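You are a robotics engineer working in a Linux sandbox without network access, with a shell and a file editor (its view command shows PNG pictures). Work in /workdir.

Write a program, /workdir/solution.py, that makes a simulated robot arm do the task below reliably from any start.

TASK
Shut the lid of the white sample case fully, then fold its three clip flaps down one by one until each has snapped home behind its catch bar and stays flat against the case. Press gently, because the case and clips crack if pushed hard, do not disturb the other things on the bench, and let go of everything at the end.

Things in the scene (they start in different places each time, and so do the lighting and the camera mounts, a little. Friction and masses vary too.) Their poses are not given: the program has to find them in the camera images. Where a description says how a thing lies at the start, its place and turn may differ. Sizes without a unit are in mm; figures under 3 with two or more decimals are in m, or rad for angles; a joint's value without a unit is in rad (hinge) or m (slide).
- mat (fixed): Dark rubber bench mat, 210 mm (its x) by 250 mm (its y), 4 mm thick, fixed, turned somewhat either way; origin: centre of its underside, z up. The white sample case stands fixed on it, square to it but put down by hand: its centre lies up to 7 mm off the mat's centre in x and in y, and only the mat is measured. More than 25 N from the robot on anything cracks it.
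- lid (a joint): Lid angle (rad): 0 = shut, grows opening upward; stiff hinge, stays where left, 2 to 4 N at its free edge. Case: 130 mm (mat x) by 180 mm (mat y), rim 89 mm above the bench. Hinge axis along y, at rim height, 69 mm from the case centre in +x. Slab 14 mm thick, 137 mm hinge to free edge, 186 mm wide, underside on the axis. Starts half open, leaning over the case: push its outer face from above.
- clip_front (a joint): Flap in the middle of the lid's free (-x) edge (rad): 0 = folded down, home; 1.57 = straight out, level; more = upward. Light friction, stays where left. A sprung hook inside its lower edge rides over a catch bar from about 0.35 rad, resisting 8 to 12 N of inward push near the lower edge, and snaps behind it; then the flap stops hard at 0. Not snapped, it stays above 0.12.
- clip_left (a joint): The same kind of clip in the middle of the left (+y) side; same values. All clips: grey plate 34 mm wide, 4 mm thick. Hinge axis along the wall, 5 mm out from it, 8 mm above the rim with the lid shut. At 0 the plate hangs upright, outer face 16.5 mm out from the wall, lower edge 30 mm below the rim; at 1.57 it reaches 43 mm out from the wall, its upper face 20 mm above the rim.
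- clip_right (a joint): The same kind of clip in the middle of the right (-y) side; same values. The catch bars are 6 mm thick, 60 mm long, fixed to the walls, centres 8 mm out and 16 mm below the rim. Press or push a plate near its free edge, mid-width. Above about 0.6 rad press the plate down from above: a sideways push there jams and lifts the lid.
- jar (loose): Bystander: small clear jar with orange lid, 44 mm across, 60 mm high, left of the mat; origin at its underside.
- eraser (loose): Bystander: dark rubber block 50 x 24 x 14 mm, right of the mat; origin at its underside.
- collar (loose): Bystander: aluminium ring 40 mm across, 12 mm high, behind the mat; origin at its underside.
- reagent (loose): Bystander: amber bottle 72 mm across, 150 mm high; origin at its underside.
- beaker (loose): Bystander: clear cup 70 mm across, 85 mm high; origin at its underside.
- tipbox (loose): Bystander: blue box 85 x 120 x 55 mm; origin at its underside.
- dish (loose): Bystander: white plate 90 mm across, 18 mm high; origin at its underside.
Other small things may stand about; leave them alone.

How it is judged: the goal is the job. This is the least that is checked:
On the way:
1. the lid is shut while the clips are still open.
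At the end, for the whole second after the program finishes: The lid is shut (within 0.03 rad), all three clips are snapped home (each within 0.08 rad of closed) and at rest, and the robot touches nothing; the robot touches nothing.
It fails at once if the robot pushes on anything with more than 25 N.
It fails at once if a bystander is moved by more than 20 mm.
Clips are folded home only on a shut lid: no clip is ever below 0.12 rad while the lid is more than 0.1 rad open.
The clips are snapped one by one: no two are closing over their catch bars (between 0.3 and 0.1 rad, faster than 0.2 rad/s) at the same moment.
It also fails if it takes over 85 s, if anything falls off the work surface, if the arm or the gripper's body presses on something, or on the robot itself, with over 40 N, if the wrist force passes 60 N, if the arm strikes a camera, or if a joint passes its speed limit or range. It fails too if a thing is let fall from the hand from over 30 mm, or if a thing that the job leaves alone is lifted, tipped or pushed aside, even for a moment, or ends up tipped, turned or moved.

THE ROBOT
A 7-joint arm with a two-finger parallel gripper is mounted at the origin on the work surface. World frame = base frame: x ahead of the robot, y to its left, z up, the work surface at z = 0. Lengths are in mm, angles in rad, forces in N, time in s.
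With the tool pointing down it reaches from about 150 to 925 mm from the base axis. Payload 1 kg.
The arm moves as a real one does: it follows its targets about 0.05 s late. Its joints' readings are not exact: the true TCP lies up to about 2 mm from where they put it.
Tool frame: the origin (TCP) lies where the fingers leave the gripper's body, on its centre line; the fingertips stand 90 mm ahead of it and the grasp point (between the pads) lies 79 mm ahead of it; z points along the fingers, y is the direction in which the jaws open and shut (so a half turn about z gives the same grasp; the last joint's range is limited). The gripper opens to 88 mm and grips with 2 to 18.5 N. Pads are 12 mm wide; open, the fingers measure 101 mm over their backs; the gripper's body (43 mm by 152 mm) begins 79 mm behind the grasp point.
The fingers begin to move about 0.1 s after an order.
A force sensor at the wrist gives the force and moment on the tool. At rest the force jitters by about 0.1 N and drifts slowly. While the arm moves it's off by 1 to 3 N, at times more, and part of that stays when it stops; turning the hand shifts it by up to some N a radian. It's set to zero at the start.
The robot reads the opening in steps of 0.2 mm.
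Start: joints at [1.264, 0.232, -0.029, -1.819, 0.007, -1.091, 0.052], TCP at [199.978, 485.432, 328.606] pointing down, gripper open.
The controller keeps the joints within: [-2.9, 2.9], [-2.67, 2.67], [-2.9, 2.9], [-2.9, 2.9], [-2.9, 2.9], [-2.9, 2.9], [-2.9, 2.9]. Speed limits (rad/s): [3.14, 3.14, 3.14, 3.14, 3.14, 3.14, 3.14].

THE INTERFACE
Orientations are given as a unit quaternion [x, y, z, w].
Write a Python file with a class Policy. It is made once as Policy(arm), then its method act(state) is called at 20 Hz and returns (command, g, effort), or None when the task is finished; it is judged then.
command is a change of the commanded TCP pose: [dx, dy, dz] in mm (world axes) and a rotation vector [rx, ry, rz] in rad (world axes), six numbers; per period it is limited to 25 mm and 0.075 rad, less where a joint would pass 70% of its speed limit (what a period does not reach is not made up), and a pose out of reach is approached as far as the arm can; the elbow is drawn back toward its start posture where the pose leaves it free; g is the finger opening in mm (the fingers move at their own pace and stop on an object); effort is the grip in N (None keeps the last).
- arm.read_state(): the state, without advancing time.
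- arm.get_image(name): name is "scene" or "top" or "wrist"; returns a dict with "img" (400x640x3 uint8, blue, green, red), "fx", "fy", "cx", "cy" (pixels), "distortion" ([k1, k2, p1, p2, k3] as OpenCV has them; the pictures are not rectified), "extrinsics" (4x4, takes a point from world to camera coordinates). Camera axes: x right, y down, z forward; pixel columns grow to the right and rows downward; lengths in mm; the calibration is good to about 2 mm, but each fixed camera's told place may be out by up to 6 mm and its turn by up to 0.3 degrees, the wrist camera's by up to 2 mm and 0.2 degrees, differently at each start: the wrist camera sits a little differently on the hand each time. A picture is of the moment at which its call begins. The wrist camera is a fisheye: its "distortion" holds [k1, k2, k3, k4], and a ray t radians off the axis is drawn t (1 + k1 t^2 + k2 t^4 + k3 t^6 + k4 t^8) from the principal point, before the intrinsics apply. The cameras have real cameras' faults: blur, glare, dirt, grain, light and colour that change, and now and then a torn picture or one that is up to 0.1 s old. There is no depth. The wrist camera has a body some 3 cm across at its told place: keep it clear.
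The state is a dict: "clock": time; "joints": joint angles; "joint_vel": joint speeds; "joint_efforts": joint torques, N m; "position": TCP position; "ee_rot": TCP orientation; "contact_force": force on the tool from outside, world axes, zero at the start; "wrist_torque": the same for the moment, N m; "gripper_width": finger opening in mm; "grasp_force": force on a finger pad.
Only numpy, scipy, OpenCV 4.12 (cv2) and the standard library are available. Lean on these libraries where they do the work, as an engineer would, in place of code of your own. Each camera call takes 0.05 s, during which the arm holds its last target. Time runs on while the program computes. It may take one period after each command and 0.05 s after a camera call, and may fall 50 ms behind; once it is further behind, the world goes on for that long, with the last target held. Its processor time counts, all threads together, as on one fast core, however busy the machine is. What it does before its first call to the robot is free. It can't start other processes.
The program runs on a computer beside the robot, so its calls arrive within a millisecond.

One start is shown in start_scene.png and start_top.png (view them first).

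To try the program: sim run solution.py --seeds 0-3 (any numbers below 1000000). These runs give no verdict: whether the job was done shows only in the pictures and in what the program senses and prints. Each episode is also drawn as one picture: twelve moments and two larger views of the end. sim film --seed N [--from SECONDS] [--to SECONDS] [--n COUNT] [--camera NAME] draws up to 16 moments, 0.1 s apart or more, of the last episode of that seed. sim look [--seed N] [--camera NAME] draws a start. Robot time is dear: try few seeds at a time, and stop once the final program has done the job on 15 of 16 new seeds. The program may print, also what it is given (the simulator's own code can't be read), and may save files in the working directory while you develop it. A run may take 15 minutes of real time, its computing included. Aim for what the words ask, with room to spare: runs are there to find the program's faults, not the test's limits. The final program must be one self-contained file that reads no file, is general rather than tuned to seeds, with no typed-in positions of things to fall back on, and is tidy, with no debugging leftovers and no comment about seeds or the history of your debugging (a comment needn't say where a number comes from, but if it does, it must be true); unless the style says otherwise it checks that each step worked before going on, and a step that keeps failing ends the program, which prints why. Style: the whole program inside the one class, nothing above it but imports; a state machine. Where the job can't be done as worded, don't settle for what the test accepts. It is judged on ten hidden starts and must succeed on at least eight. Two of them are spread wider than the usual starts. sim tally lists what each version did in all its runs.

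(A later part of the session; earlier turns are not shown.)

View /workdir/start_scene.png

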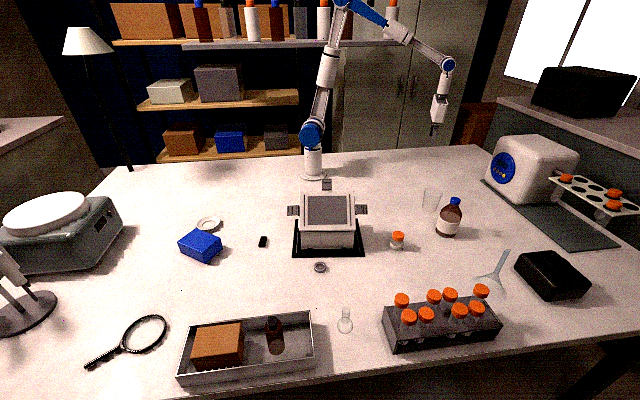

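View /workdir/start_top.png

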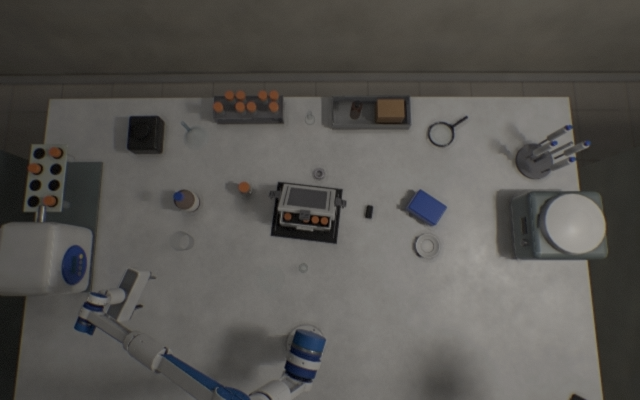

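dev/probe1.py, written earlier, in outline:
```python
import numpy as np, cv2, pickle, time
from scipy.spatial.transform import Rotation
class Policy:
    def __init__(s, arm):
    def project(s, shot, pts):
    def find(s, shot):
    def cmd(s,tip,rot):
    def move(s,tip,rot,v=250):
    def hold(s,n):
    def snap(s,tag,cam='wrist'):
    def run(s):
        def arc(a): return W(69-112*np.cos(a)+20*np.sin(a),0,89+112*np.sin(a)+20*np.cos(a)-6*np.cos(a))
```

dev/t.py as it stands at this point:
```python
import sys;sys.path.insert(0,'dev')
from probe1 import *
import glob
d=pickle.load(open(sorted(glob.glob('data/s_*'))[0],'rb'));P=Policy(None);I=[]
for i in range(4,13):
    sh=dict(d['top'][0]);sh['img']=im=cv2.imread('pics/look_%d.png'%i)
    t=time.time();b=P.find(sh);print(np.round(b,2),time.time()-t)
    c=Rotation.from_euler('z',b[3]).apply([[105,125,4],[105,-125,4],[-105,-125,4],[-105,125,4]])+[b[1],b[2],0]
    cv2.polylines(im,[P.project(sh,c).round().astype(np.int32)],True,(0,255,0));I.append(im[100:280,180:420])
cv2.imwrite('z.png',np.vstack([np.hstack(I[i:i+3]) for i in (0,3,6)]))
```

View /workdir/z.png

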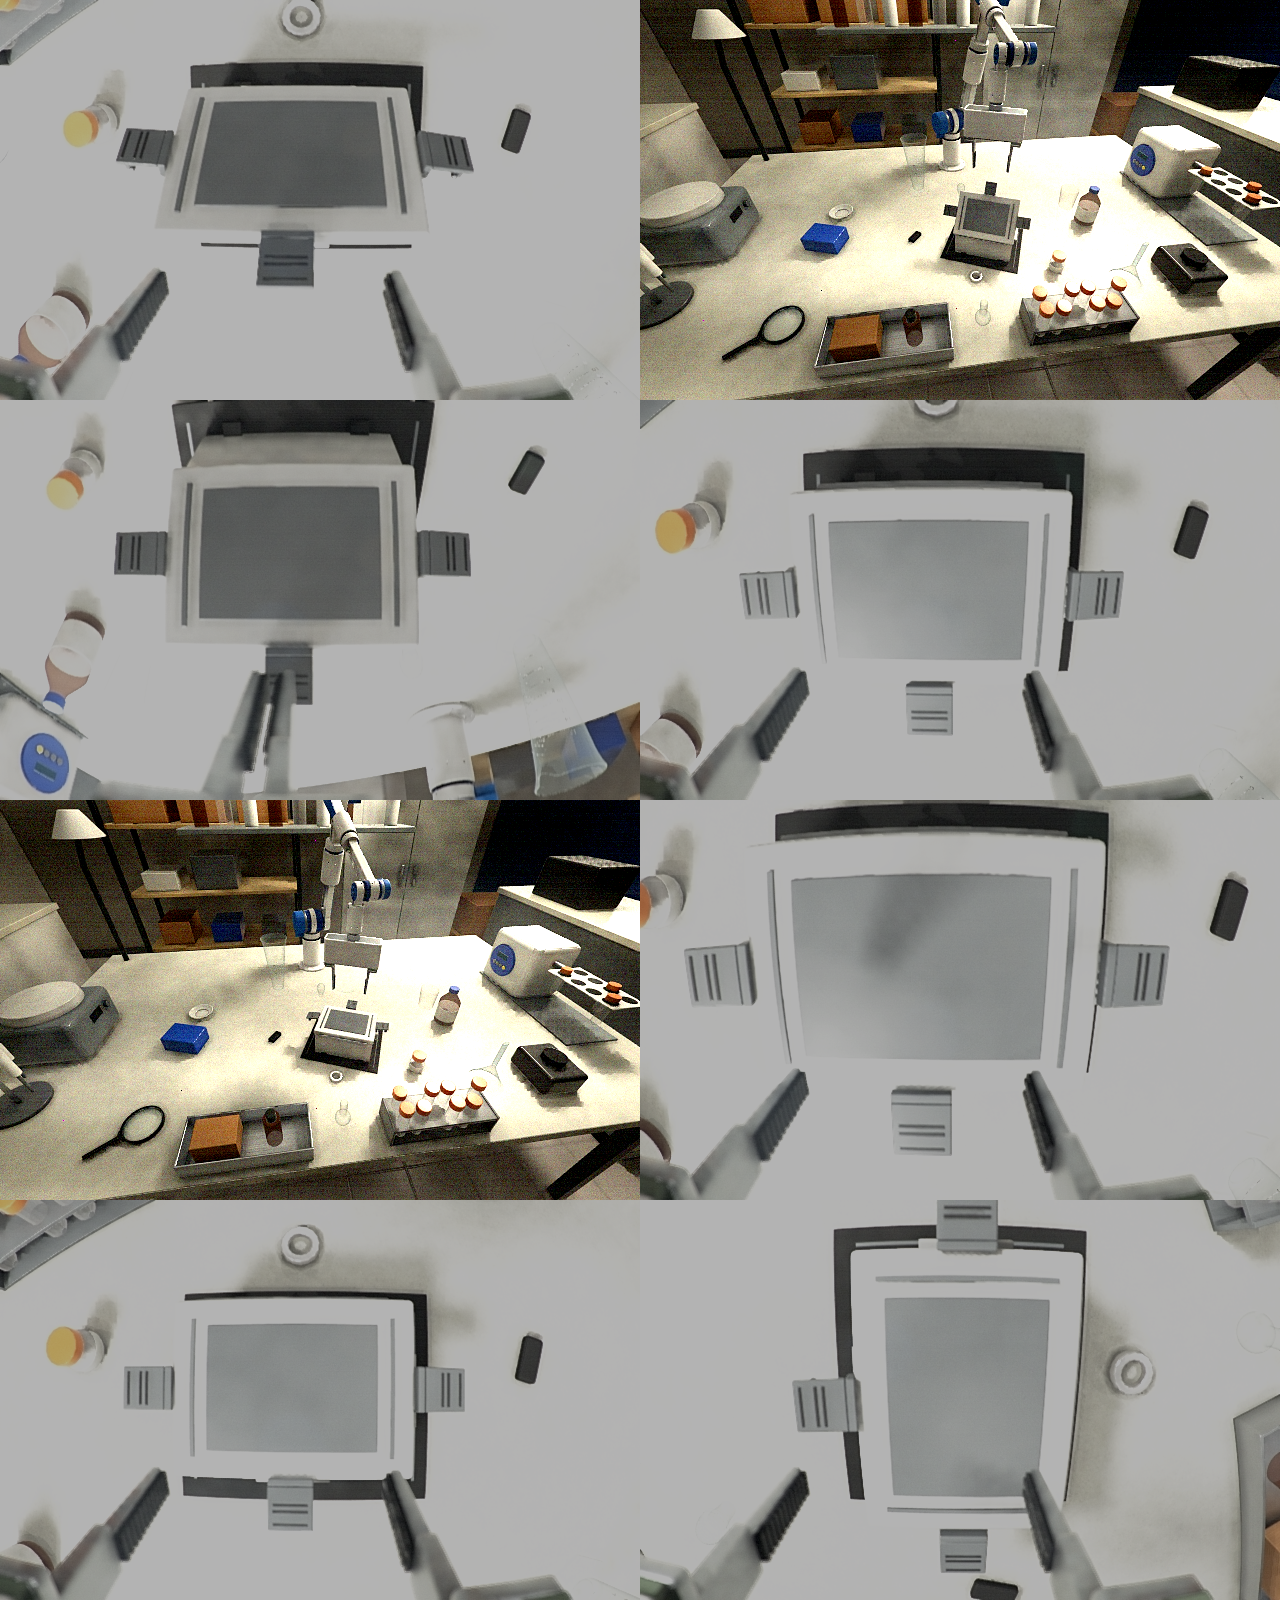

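```bash
cd /workdir; cat > dev/t.py <<'E'
import sys;sys.path.insert(0,'dev')
from probe1 import *
import glob
d=pickle.load(open(sorted(glob.glob('data/p_*'))[0],'rb'));P=Policy(None);I=[]
b=d['mat'];Y=Rotation.from_euler('z',b[3])
g=np.arange(-150,150,.4)
U,V=np.meshgrid(g,g)
for tag,sh,st in d['shots']:
  if tag in('shut','shut2','shut3','shut4'):
    p=Y.apply(np.c_[U.ravel(),V.ravel(),np.full(U.size,103.5)])+[b[1],b[2],0]
    uv=P.project(sh,p).reshape(len(g),len(g),2).astype(np.float32)
    im=cv2.remap(sh['img'],uv,None,cv2.INTER_CUBIC)
    gr=cv2.GaussianBlur(im.mean(2),(0,0),1.5)
    for name,pr in (('x',gr[400:450].mean(0)),('y',gr[:,430:470].mean(1)),('xclipL',gr[375+330:375+345].mean(0)),('xclipR',gr[375-310:375-300].mean(0)),('xstripe',gr[375+200:375+235].min(0)),('yclipF',gr[:,110:130].mean(1))):
        e=np.gradient(pr);from scipy.signal import find_peaks
        k=find_peaks(abs(e),height=1.2)[0];print(tag,name,[(round(float(g[i]),1),int(np.sign(e[i]))) for i in k])
    for t in range(0,750,125): cv2.line(im,(t,0),(t,750),(0,200,0));cv2.line(im,(0,t),(750,t),(0,200,0))
    I.append(im)
cv2.imwrite('z.png',np.vstack([np.hstack(I[i:i+2]) for i in (0,2)]))
E
python3 dev/t.py
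```

View /workdir/z.png

```text
shut x [(-111.2, -1), (-107.6, -1), (-105.2, 1), (-96.8, -1), (-94.0, 1), (-91.2, -1), (-88.8, 1), (-75.6, -1), (-73.6, 1), (-68.4, -1), (-63.6, 1), (-46.4, -1), (48.4, -1), (50.0, 1), (70.4, -1), (74.8, -1), (95.6, 1), (99.2, 1), (126.8, -1)]
shut y [(-100.8, -1), (-97.2, -1), (-90.4, 1), (-75.6, -1), (-72.0, 1), (-62.4, -1), (67.2, 1), (76.4, -1), (78.4, 1), (80.8, 1)]
shut xclipL [(-132.4, -1), (-127.6, -1), (-99.6, 1), (-97.2, 1), (-86.4, 1), (-17.6, -1), (-14.4, -1), (12.8, 1), (15.6, -1), (17.2, 1), (140.0, -1)]
shut xclipR [(-140.4, 1), (-138.0, 1), (-136.4, 1), (-134.0, 1), (-16.4, -1), (15.2, -1), (17.2, 1), (82.8, 1), (132.4, -1)]
shut xstripe [(-12.4, -1), (-9.2, 1), (-1.2, -1), (3.2, -1), (5.2, -1), (8.8, 1), (14.4, 1), (18.4, 1), (20.4, 1), (55.2, 1), (69.6, -1), (71.6, -1), (96.0, 1), (132.0, -1)]
shut yclipF [(-99.6, -1), (-85.6, -1), (-82.0, 1), (-78.4, 1), (-72.4, 1), (-13.2, -1), (-11.6, 1), (17.6, 1), (21.6, 1), (113.6, -1), (118.4, -1), (122.4, 1), (124.8, -1), (130.0, -1), (139.2, 1), (148.4, 1)]
shut2 x [(-112.4, -1), (-108.4, -1), (-106.0, 1), (-97.2, -1), (-94.8, 1), (-91.6, -1), (-89.2, 1), (-76.0, -1), (-74.0, 1), (-68.8, -1), (-65.6, 1), (-63.2, 1), (-46.8, -1), (48.0, -1), (50.0, 1), (70.0, -1), (72.8, -1), (84.4, 1), (86.8, -1)]
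shut2 y [(-94.4, -1), (-91.2, -1), (-89.6, 1), (-75.6, -1), (-72.0, 1), (-62.4, -1), (67.2, 1), (76.4, -1), (78.0, 1), (81.2, 1)]
shut2 xclipL [(-106.4, 1), (-103.6, 1), (-17.2, -1), (-14.0, -1), (13.2, 1), (16.0, -1), (17.6, 1), (44.0, -1), (49.6, -1), (59.6, 1), (85.6, 1), (103.2, -1)]
shut2 xclipR [(-148.4, 1), (-146.0, 1), (-17.2, -1), (15.2, -1), (16.8, 1), (94.4, -1)]
shut2 xstripe [(-102.0, -1), (-62.8, 1), (-57.6, 1), (-52.0, -1), (-12.4, -1), (1.2, -1), (10.0, 1), (14.0, 1), (18.8, 1), (55.6, 1), (69.2, -1), (70.8, 1), (93.6, -1)]
shut2 yclipF [(-90.4, -1), (-75.6, -1), (-71.2, 1), (-68.0, 1), (-63.2, 1), (-13.2, -1), (-11.6, 1), (22.0, 1), (91.6, -1), (94.8, -1), (98.4, 1), (100.8, -1), (102.8, 1), (105.2, -1), (113.6, 1), (115.2, 1), (122.4, 1), (130.0, 1), (134.8, 1)]
shut3 x [(-107.6, -1), (-104.0, -1), (-102.0, 1), (-93.6, -1), (-91.2, 1), (-88.4, -1), (-86.0, 1), (-82.8, -1), (-74.0, -1), (-72.0, 1), (-69.6, 1), (-67.6, -1), (-65.2, 1), (-46.4, -1), (49.6, 1), (70.4, -1), (75.2, 1), (78.4, 1), (106.4, 1)]
shut3 y [(-103.6, -1), (-100.0, -1), (-90.0, 1), (-74.4, -1), (-71.2, 1), (-61.6, -1), (67.6, 1), (77.2, -1), (79.2, 1), (81.2, 1)]
shut3 xclipL [(-134.4, -1), (-129.2, -1), (-122.8, -1), (-96.8, 1), (-83.6, 1), (-81.2, 1), (-14.4, -1), (-10.8, -1), (15.6, 1), (17.6, -1), (19.6, 1)]
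shut3 xclipR [(-145.6, 1), (-140.8, 1), (-138.8, 1), (-136.8, 1), (-135.2, 1), (-16.8, -1), (14.8, -1), (16.8, 1), (65.2, 1)]
shut3 xstripe [(-82.4, -1), (-68.8, -1), (-66.8, 1), (-50.8, -1), (55.2, 1), (70.4, -1), (75.6, 1)]
shut3 yclipF [(-99.6, -1), (-86.0, -1), (-78.8, 1), (-72.4, 1), (-12.4, -1), (-10.8, 1), (-8.8, -1), (18.0, 1), (21.6, 1), (113.6, -1), (116.4, -1), (125.2, 1), (128.0, -1), (133.2, -1), (139.6, 1)]
shut4 x [(-108.0, -1), (-104.4, -1), (-102.0, 1), (-93.6, -1), (-91.2, 1), (-88.4, -1), (-86.0, 1), (-76.0, -1), (-73.2, -1), (-71.6, 1), (-66.4, 1), (-62.4, 1), (-45.6, -1), (50.8, 1), (70.4, -1), (72.4, 1), (74.4, -1), (76.0, 1), (89.6, -1), (93.2, 1), (95.2, 1), (100.4, -1), (104.4, 1), (116.4, 1), (122.0, -1), (124.8, 1)]
shut4 y [(-147.2, -1), (-142.4, 1), (-78.0, -1), (-75.6, -1), (-73.6, 1), (-64.4, -1), (64.8, 1), (74.8, -1), (78.0, 1), (94.0, -1), (96.0, 1), (98.8, -1), (107.6, 1), (123.2, -1)]
shut4 xclipL [(-148.4, -1), (-146.0, -1), (-144.0, -1), (-141.6, -1), (-139.2, -1), (-137.2, -1), (-134.8, -1), (-132.0, -1), (-129.6, -1), (-127.2, -1), (-124.4, -1), (-122.0, -1), (121.6, 1), (124.0, 1), (126.4, 1), (129.2, 1), (131.6, 1), (134.0, 1), (136.4, 1), (138.8, 1), (141.2, 1), (143.2, 1), (146.0, 1), (148.0, 1)]
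shut4 xclipR [(-148.4, 1), (-16.4, -1), (-12.4, -1), (13.6, 1), (15.6, -1), (17.2, 1), (58.0, -1), (65.2, -1), (67.6, 1), (75.6, 1), (96.4, 1)]
shut4 xstripe [(-75.6, -1), (-64.4, 1), (-24.8, 1), (-14.4, -1), (-11.2, -1), (-6.8, -1), (-4.8, 1), (-2.8, -1), (2.4, -1), (4.4, 1), (6.4, -1), (10.8, -1), (16.4, 1), (20.4, -1), (22.8, 1), (30.4, 1), (35.2, -1), (46.8, -1), (56.4, -1), (65.2, -1), (68.8, -1), (72.8, 1), (76.0, 1)]
shut4 yclipF [(-18.0, -1), (-14.8, -1), (12.4, 1), (16.8, 1), (129.6, -1)]
```

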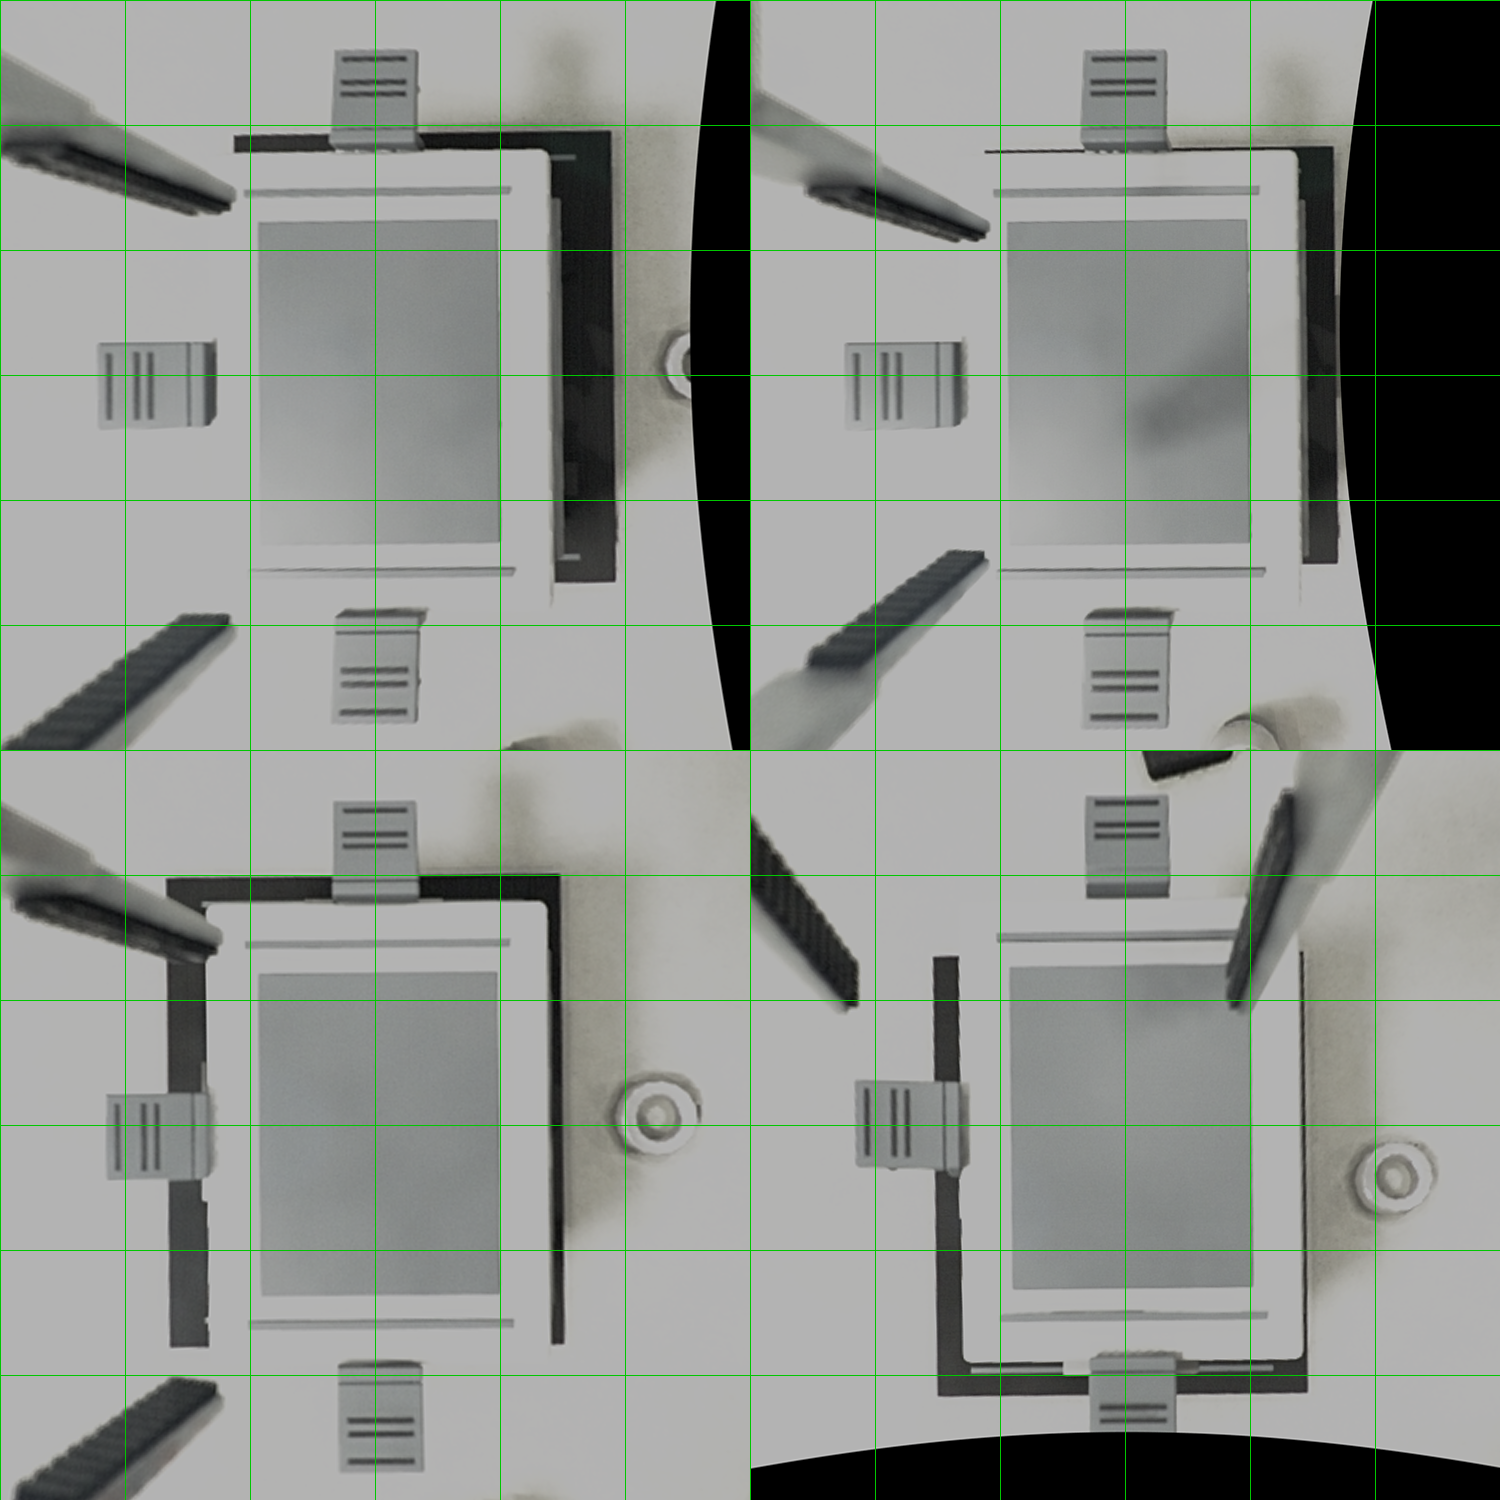

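```bash
cd /workdir; cat > solution.py <<'E'
import cv2
import numpy as np
from scipy.ndimage import map_coordinates
from scipy.optimize import minimize
from scipy.spatial.transform import Rotation


class Policy:
    """Shuts the sample case's lid, then snaps its three clips home.

    A state machine: every state is a generator method that yields one command
    per period and returns the name of the next state.

        find_mat -> view_case -> swing_lid -> press_lid -> view_case
                 -> (fold_clip -> snap_clip) for each clip -> withdraw

    The shut fingers are the pushing tool. Units: mm, rad, N, s. The case frame
    lies on the bench under the case's centre, with +x towards the lid's hinge.
    """

    # Robot
    PERIOD = 0.05
    FINGER_LENGTH = 90.0
    FINGER_HALF_WIDTH = 6.0
    JAWS_OPEN, JAWS_SHUT, GRIP = 88.0, 0.0, 15.0

    # Mat and case
    MAT_SIZE, MAT_TOP = (210.0, 250.0), 4.0
    RIM, HINGE_X, LID_LENGTH, LID_THICKNESS = 89.0, 69.0, 137.0, 14.0
    # Markings on the lid, about its centre, as measured in wrist pictures
    PANEL_HALF, STRIPE_Y = (48.0, 64.8), 76.5
    # Clips: name, direction of the wall's outward normal, wall's distance
    CLIPS = (("left", np.pi / 2, 90.0), ("front", np.pi, 65.0), ("right", -np.pi / 2, 90.0))
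    CLIP_AXIS_OUT, CLIP_AXIS_UP, CLIP_FACE = 5.0, 8.0, 11.5

    # How the job is done
    LID_LEVER, CLIP_LEVER = 112.0, 31.0  # contact points, from the hinges
    CLIP_LEAN = 0.17  # so that only the fingertips meet the flap
    HIGH, LOW = 300.0, 150.0  # fingertip travel heights: lid open, lid shut
    LID_FORCE, FOLD_FORCE, SNAP_FORCE = 10.0, 8.0, 17.0
    TRIES = 3

    def __init__(self, arm):
        self.arm = arm
        self.states = {state.__name__: state for state in (
            self.find_mat, self.view_case, self.swing_lid, self.press_lid,
            self.fold_clip, self.snap_clip, self.withdraw)}
        self.state = "find_mat"
        self.steps = self.states[self.state]()
        self.failures = {}
        self.obs = None
        self.tip = self.rot = None  # commanded fingertip position and tool rotation
        self.jaws = self.JAWS_OPEN
        self.force_zero = np.zeros(3)
        self.case = None  # x, y, yaw
        self.height_error = 0.0
        self.lid_angle = None
        self.lid_pressed = False
        self.clips_home = 0

    def act(self, state):
        self.obs = state
        if self.tip is None:
            self.tip, self.rot = self.measured_pose()
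        while self.state != "done":
            try:
                return next(self.steps)
            except StopIteration as end:
                self.state = end.value
                if self.state != "done":
                    self.steps = self.states[self.state]()
        return None

    def retry(self, step, why, state):
        """The state to go to after a failure: `state`, until `step` has used up its tries."""
        self.failures[step] = self.failures.get(step, 0) + 1
        if self.failures[step] < self.TRIES:
            print(f"{step}: {why}; trying again")
            return state
        print(f"Giving up, {step} keeps failing: {why}")
        return "withdraw"

    # ------------------------------------------------------------------ states

    def find_mat(self):
        """Rough pose of the case, from the mat's outline in the top camera."""
        self.case, score = self.fit_mat(*self.picture("top"))
        if score < 0.25:
            yield from self.hold(0.5)
            return self.retry("finding the mat", f"no clear outline (score {score:.2f})", "find_mat")
        return "view_case"

    def view_case(self):
        """Exact pose of the case and angle of the lid, from the wrist camera."""
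        step = "viewing the shut lid" if self.lid_pressed else "viewing the open lid"
        # Each further try looks from another side, to get away from glare.
        shift = (0.0, 45.0, -45.0)[self.failures.get(step, 0)]
        x, z, lean = (-25.0, 215.0, -0.15) if self.lid_pressed else (10.0, self.HIGH, 0.0)
        self.jaws = self.JAWS_OPEN
        yield from self.travel(self.to_world([x, shift, z]), self.attitude(0.0, lean), z)
        case, angle, score = self.fit_lid(*self.picture("wrist"))
        if score < 0.1:
            return self.retry(step, f"lid panel not recognised (score {score:.2f})", "view_case")
        self.case, self.lid_angle = case, angle
        if not self.lid_pressed:
            return "swing_lid"
        if angle > 0.08:
            self.lid_pressed = False
            return self.retry("shutting the lid", f"seen {angle:.2f} rad open", "view_case")
        return "fold_clip"

    def swing_lid(self):
        """Push the lid along its arc until it is nearly shut."""
        start = max(self.lid_angle, 0.0) + 0.25
        self.jaws = self.JAWS_SHUT
        yield from self.travel(*self.lid_pose(start), self.HIGH)
        yield from self.tare()
        for angle in np.arange(start, 0.1, -0.02):
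            yield self.command(*self.lid_pose(angle))
            if np.linalg.norm(self.force()) > 14.0:
                yield from self.move(*self.lid_pose(angle + 0.25))
                return self.retry("shutting the lid", f"blocked at {angle:.2f} rad", "view_case")
        return "press_lid"

    def press_lid(self):
        """Press the lid onto the rim; the height at which it stops shows that it is shut."""
        top = self.RIM + self.LID_THICKNESS
        above = self.to_world([self.HINGE_X - self.LID_LEVER, 0.0, top + 17.0])
        yield from self.move(above, self.attitude(0.0, 0.0))
        yield from self.tare()
        while self.force()[2] < self.LID_FORCE and self.tip[2] > top - 7.0:
            speed = 15.0 if self.tip[2] > top + 6.0 else 5.0
            yield self.command(self.tip - [0.0, 0.0, speed * self.PERIOD], self.rot)
        yield from self.hold(0.2)
        error = self.measured_pose()[0][2] - top
        yield from self.move(above, self.rot)
        if abs(error) > 3.5:
            return self.retry("shutting the lid", f"stopped {error:+.1f} mm off shut", "view_case")
        self.height_error, self.lid_pressed = error, True
        return "view_case"

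    def fold_clip(self):
        """Sweep the next flap down along its arc to just short of the catch bar."""
        name, heading, _ = self.CLIPS[self.clips_home]
        self.jaws = self.JAWS_SHUT
        # The camera's side of the hand faces the case, away from the bystanders.
        rot = self.attitude(heading + np.pi, -self.CLIP_LEAN)
        yield from self.travel(self.clip_point(2.3), rot, self.LOW)
        yield from self.tare()
        for angle in np.arange(2.3, 0.6, -0.04):
            yield self.command(self.clip_point(angle), rot)
            if np.linalg.norm(self.force()) > self.FOLD_FORCE:
                yield from self.leave_clip()
                return self.retry(f"{name} clip", f"blocked at {angle:.2f} rad", "view_case")
        return "snap_clip"

    def snap_clip(self):
        """Push the flap over its catch bar and feel for the snap and the hard stop."""
        yield from self.tare()
        angle = 0.6
        while angle > -0.35:
            push = self.force() @ self.outward()
            if push > self.SNAP_FORCE or np.linalg.norm(self.force()) > 20:
                break
            angle -= 0.009 if push < 10 else 0.005
            yield self.command(self.clip_point(angle), self.rot)
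        yield from self.hold(0.2)
        for a in np.arange(angle, 0.3, 0.015):
            yield self.command(self.clip_point(a), self.rot)
        yield from self.leave_clip()
        self.clips_home += 1
        return "fold_clip" if self.clips_home < len(self.CLIPS) else "withdraw"

    def withdraw(self):
        """Lift the hand clear of everything."""
        yield from self.move(np.r_[self.tip[:2], max(self.tip[2], 200.0)], self.rot)
        yield from self.hold(0.3)
        if self.clips_home == len(self.CLIPS):
            print("Lid shut and all three clips snapped home.")
        return "done"

    # ---------------------------------------------------------------- geometry

    def to_world(self, point):
        return Rotation.from_euler("z", self.case[2]).apply(point) + [*self.case[:2], 0.0]

    def attitude(self, heading, lean):
        """Fingers down, tool x along `heading` (case frame), the hand leaning that way."""
        return Rotation.from_euler("ZYX", [self.case[2] + heading, lean, np.pi])

    def lid_pose(self, angle):
        """Fingertip pose that touches the lid's outer face when the lid is at `angle`."""
        lean = angle / 3.0
        lift = self.LID_THICKNESS + self.FINGER_HALF_WIDTH * np.sin(angle - lean)
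        sin, cos = np.sin(angle), np.cos(angle)
        point = [self.HINGE_X - self.LID_LEVER * cos + lift * sin, 0.0,
                 self.RIM + self.LID_LEVER * sin + lift * cos]
        return self.to_world(point), self.attitude(0.0, lean)

    def outward(self):
        heading = self.case[2] + self.CLIPS[self.clips_home][1]
        return np.array([np.cos(heading), np.sin(heading), 0.0])

    def clip_point(self, angle):
        """Fingertip position whose inner edge touches the current flap at `angle`.

        Below zero the path runs straight on towards the wall.
        """
        sin, cos = np.sin(max(angle, 0.0)), np.cos(max(angle, 0.0))
        out = (self.CLIPS[self.clips_home][2] + self.CLIP_AXIS_OUT + self.CLIP_FACE * cos
               + self.CLIP_LEVER * (sin + min(angle, 0.0))
               + self.FINGER_HALF_WIDTH * np.cos(self.CLIP_LEAN))
        up = (self.RIM + self.CLIP_AXIS_UP + self.CLIP_FACE * sin - self.CLIP_LEVER * cos
              - self.FINGER_HALF_WIDTH * np.sin(self.CLIP_LEAN) + self.height_error)
        return self.to_world([0.0, 0.0, up]) + out * self.outward()

    # -------------------------------------------------------- motion and touch

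    def measured_pose(self):
        rot = Rotation.from_quat(self.obs["ee_rot"])
        return self.obs["position"] + rot.apply([0.0, 0.0, self.FINGER_LENGTH]), rot

    def force(self):
        return self.obs["contact_force"] - self.force_zero

    def command(self, tip, rot):
        """The command that takes the commanded fingertip pose to (tip, rot)."""
        finger = [0.0, 0.0, self.FINGER_LENGTH]
        shift = (tip - rot.apply(finger)) - (self.tip - self.rot.apply(finger))
        turn = (rot * self.rot.inv()).as_rotvec()
        self.tip, self.rot = tip, rot
        return np.r_[shift, turn], self.jaws, self.GRIP

    def hold(self, seconds):
        for _ in range(round(seconds / self.PERIOD)):
            yield self.command(self.tip, self.rot)

    def tare(self):
        """Zero the force reading; its offset changes with every move and turn of the hand."""
        yield from self.hold(0.15)
        readings = []
        for _ in range(3):
            yield from self.hold(self.PERIOD)
            readings.append(self.obs["contact_force"])
        self.force_zero = np.mean(readings, axis=0)

    def move(self, tip, rot):
        """Straight, eased move of the fingertips."""
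        start, start_rot = self.tip, self.rot
        turn = (rot * start_rot.inv()).as_rotvec()
        seconds = 0.3 + max(np.linalg.norm(tip - start) / 220.0, np.linalg.norm(turn) / 0.85)
        for t in np.linspace(0.0, 1.0, int(seconds / self.PERIOD) + 1)[1:]:
            share = t * t * (3.0 - 2.0 * t)
            yield self.command(start + share * (tip - start),
                               Rotation.from_rotvec(share * turn) * start_rot)

    def travel(self, tip, rot, height):
        """Up to `height`, across, and down to the pose; then come to rest there."""
        if self.tip[2] < height - 1.0:
            yield from self.move(np.r_[self.tip[:2], height], self.rot)
        yield from self.move(np.r_[tip[:2], max(height, tip[2])], rot)
        yield from self.hold(0.3)
        if np.linalg.norm(self.measured_pose()[0] - self.tip) > 4.0:
            # The controller dropped part of a command: go on from where the arm is.
            goal = self.tip
            self.tip, self.rot = self.measured_pose()
            yield from self.move(goal, rot)
            yield from self.hold(0.3)
        if tip[2] < height:
            yield from self.move(tip, rot)

    def leave_clip(self):
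        """Back away from the flap without brushing it upward."""
        yield from self.move(self.tip + 14.0 * self.outward(), self.rot)

    # ------------------------------------------------------------------ vision

    def picture(self, camera):
        """Undistorted log-brightness picture (median of three) and its projection matrix."""
        shots = [self.arm.get_image(camera) for _ in range(3)]
        grey = np.median([cv2.cvtColor(s["img"], cv2.COLOR_BGR2GRAY) for s in shots], axis=0)
        shot = shots[-1]
        lens = np.array([[shot["fx"], 0, shot["cx"]], [0, shot["fy"], shot["cy"]], [0, 0, 1.0]])
        model = cv2.fisheye if camera == "wrist" else cv2
        maps = model.initUndistortRectifyMap(lens, np.asarray(shot["distortion"], float),
                                             np.eye(3), lens, grey.shape[::-1], cv2.CV_32FC1)
        image = cv2.remap(np.log(grey + 10.0).astype(np.float32), *maps, cv2.INTER_LINEAR,
                          borderMode=cv2.BORDER_REPLICATE)
        return image, lens @ np.asarray(shot["extrinsics"])[:3]

    def fit_mat(self, image, projection):
        """Search the bench for a dark rectangle of the mat's size: ((x, y, yaw), score)."""
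        cell, cells, bench_centre = 3.0, 400, np.array([450.0, 0.0])
        half_x, half_y = (round(side / cell / 2) for side in self.MAT_SIZE)
        bench_to_image = projection @ [[1, 0, 0], [0, 1, 0], [0, 0, self.MAT_TOP], [0, 0, 1]]
        best_pose, best_score = None, -np.inf
        for yaw in np.radians(np.arange(-60.0, 61.0, 2.0)):
            axes = cell * Rotation.from_euler("z", yaw).as_matrix()[:2, :2]
            origin = bench_centre - axes @ [cells / 2, cells / 2]
            plan_to_bench = np.vstack([np.c_[axes, origin], [0, 0, 1]])
            plan = cv2.warpPerspective(image, bench_to_image @ plan_to_bench, (cells, cells),
                                       flags=cv2.INTER_LINEAR | cv2.WARP_INVERSE_MAP,
                                       borderMode=cv2.BORDER_REPLICATE)
            drop_x, drop_y = (np.clip(np.roll(plan, 2, axis) - np.roll(plan, -2, axis), -0.6, 0.6)
                              for axis in (1, 0))
            drop_x = cv2.blur(drop_x, (3, 2 * half_y - 1))
            drop_y = cv2.blur(drop_y, (2 * half_x - 1, 3))
            sides = np.array([np.roll(drop_x, half_x, 1), np.roll(drop_y, half_y, 0),
                              -np.roll(drop_y, -half_y, 0), -np.roll(drop_x, -half_x, 1)])
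            # The lid may hide any one side, so the weakest counts only in the mean.
            score = np.sort(sides, axis=0)[1] + sides.mean(axis=0)
            _, peak, _, where = cv2.minMaxLoc(score)
            if peak > best_score:
                best_pose, best_score = np.r_[origin + axes @ where, yaw], peak
        return best_pose, best_score

    def lid_contrast(self, image, projection, poses, gap):
        """Contrast across the lid's markings for each pose (x, y, yaw, lid angle).

        Brightness is compared `gap` to either side of the panel's four edges and on
        and beside the two stripes. Returns an array of poses by markings.
        """
        along = np.linspace(-0.9, 0.9, 12)
        half_x, half_y = self.PANEL_HALF
        lines = []  # per marking: the light line, then the dark line
        for side in (-1, 1):
            lines += [(side * (half_x + d), along * half_y) for d in (gap, -gap)]
            lines += [(along * half_x, side * (half_y + d)) for d in (gap, -gap)]
            lines += [(along * half_x, side * self.STRIPE_Y + d)
                      for d in (np.resize([4.5, -4.5], along.size), 0.0)]
        u, v = np.array([np.broadcast_arrays(*line) for line in lines]).transpose(1, 0, 2)
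        x, y, yaw, angle = np.atleast_2d(poses).T[:, :, None, None]
        lever = self.LID_LENGTH / 2 - u
        u = self.HINGE_X - lever * np.cos(angle) + self.LID_THICKNESS * np.sin(angle)
        points = np.stack([x + u * np.cos(yaw) - v * np.sin(yaw),
                           y + u * np.sin(yaw) + v * np.cos(yaw),
                           self.RIM + lever * np.sin(angle) + self.LID_THICKNESS * np.cos(angle),
                           np.ones_like(u)])
        col, row, depth = np.tensordot(projection, points, 1)
        light = map_coordinates(image, [row / depth, col / depth], order=1, mode="nearest")
        contrast = light[:, 0::2] - light[:, 1::2]
        return (contrast / (np.abs(contrast) + 0.15)).mean(axis=2)

    def fit_lid(self, image, projection):
        """Fit the lid's markings near the present estimate: ((x, y, yaw), lid angle, score)."""
        image = cv2.GaussianBlur(image, (0, 0), 1.2)
        shifts = np.arange(-24.0, 25.0, 3.0)
        angles = np.arange(0.0, 0.2 if self.lid_pressed else 1.5, 0.05)
        grid = np.stack(np.meshgrid(shifts, shifts, 0.0, angles), axis=-1).reshape(-1, 4)
        grid += np.r_[self.case, 0.0]
        pose = grid[self.lid_contrast(image, projection, grid, 3.5).mean(axis=1).argmax()]
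        for gap in (2.5, 1.2):
            simplex = np.vstack([pose, pose + np.diag([2.0, 2.0, 0.02, 0.03])])
            pose = minimize(lambda p: -self.lid_contrast(image, projection, p, gap).mean(), pose,
                            method="Nelder-Mead", options={"initial_simplex": simplex, "xatol": 0.02}).x
        # Glare may wash out a marking, so the second weakest one is the score.
        score = np.sort(self.lid_contrast(image, projection, pose, 2.5)[0])[1]
        return pose[:3], pose[3], score
E
cat > dev/harness.txt <<'E'

import pickle, time
Base = Policy
class Policy(Base):
    def __init__(s, arm):
        s.log=[]; s.shots=[]; s.fits=[]
        class A:
            def get_image(_, n):
                r=arm.get_image(n); s.shots.append((n,r)); return r
        super().__init__(A())
    def fit_mat(s,*a):
        r=super().fit_mat(*a); print('mat',np.round(r[0],3),round(r[1],2)); return r
    def fit_lid(s,*a):
        r=super().fit_lid(*a); s.fits.append((a,s.case,s.lid_pressed,r)); print('lid',np.round(r[0],3),np.round(r[1:],3),np.round(s.lid_contrast(*a,np.r_[r[0],r[1]],2.5)[0],2)); return r
    def act(s, st):
        c=super().act(st)
        s.log.append(dict(st=st,state=s.state,clip=s.clips_home,tip=s.tip,m=s.measured_pose()[0],f=s.force(),case=s.case,he=s.height_error))
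        if c is None:
            pickle.dump(dict(log=s.log,shots=s.shots,fits=s.fits),open('/workdir/data/r_%d.pkl'%int(time.time()*1000),'wb'))
            print('height err',round(s.height_error,2))
        return c
E
cat > dev/run.sh <<'E'
cd /workdir; cat solution.py dev/harness.txt > dev/logged.py; sim run dev/logged.py --seeds $1
E
cat > dev/t.py <<'E'
import sys;sys.path.insert(0,'.')
from solution import *
import glob,pickle,time
d=pickle.load(open(sorted(glob.glob('data/p_*'))[0],'rb'))
class A:
    def get_image(s,n): return s.sh
a=A();P=Policy(a)
for tag,sh,st in d['shots']:
    a.sh=sh;t=time.time()
    if tag=='top': P.case,sc=P.fit_mat(*P.picture('top'));print(P.case,sc)
    elif not tag.endswith('s'):
        P.lid_pressed=tag.startswith('shut');im=P.picture('wrist');r=P.fit_lid(*im);print(tag,r,P.lid_contrast(*im,np.r_[r[0],r[1]],2.5).round(2))
    print(round(time.time()-t,2))
E
python3 dev/t.py
```

```text
[ 5.67304963e+02  4.95736396e+01 -4.18879020e-01] 0.5601209402084351
0.68
open (array([ 5.72558654e+02,  5.19284466e+01, -3.97053375e-01]), np.float64(0.8304858590015938), np.float32(0.764579)) [[0.78 0.78 0.79 0.79 0.78 0.77]]
0.19
0.0
x (array([ 5.71760441e+02,  5.17023366e+01, -3.91489416e-01]), np.float64(0.8464046341770337), np.float32(0.7419191)) [[0.74 0.76 0.77 0.78 0.76 0.75]]
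0.1
shut (array([ 5.71169831e+02,  5.24714464e+01, -3.93775050e-01]), np.float64(0.0014453459121024212), np.float32(0.41780996)) [[0.42 0.61 0.65 0.64 0.41 0.44]]
0.05
0.0
shut2 (array([ 5.70917362e+02,  5.23431685e+01, -3.93221303e-01]), np.float64(0.0030629380347529066), np.float32(0.43589)) [[0.42 0.6  0.65 0.65 0.44 0.5 ]]
0.05
shut3 (array([ 5.71479871e+02,  5.32676317e+01, -3.93587451e-01]), np.float64(-0.009507737655974851), np.float32(0.5680366)) [[0.56 0.59 0.6  0.64 0.58 0.56]]
0.04
shut4 (array([ 5.71163259e+02,  5.02445605e+01, -3.94205046e-01]), np.float64(0.00024744387514233487), np.float32(0.5893556)) [[0.59 0.61 0.67 0.65 0.63 0.61]]
0.05
```

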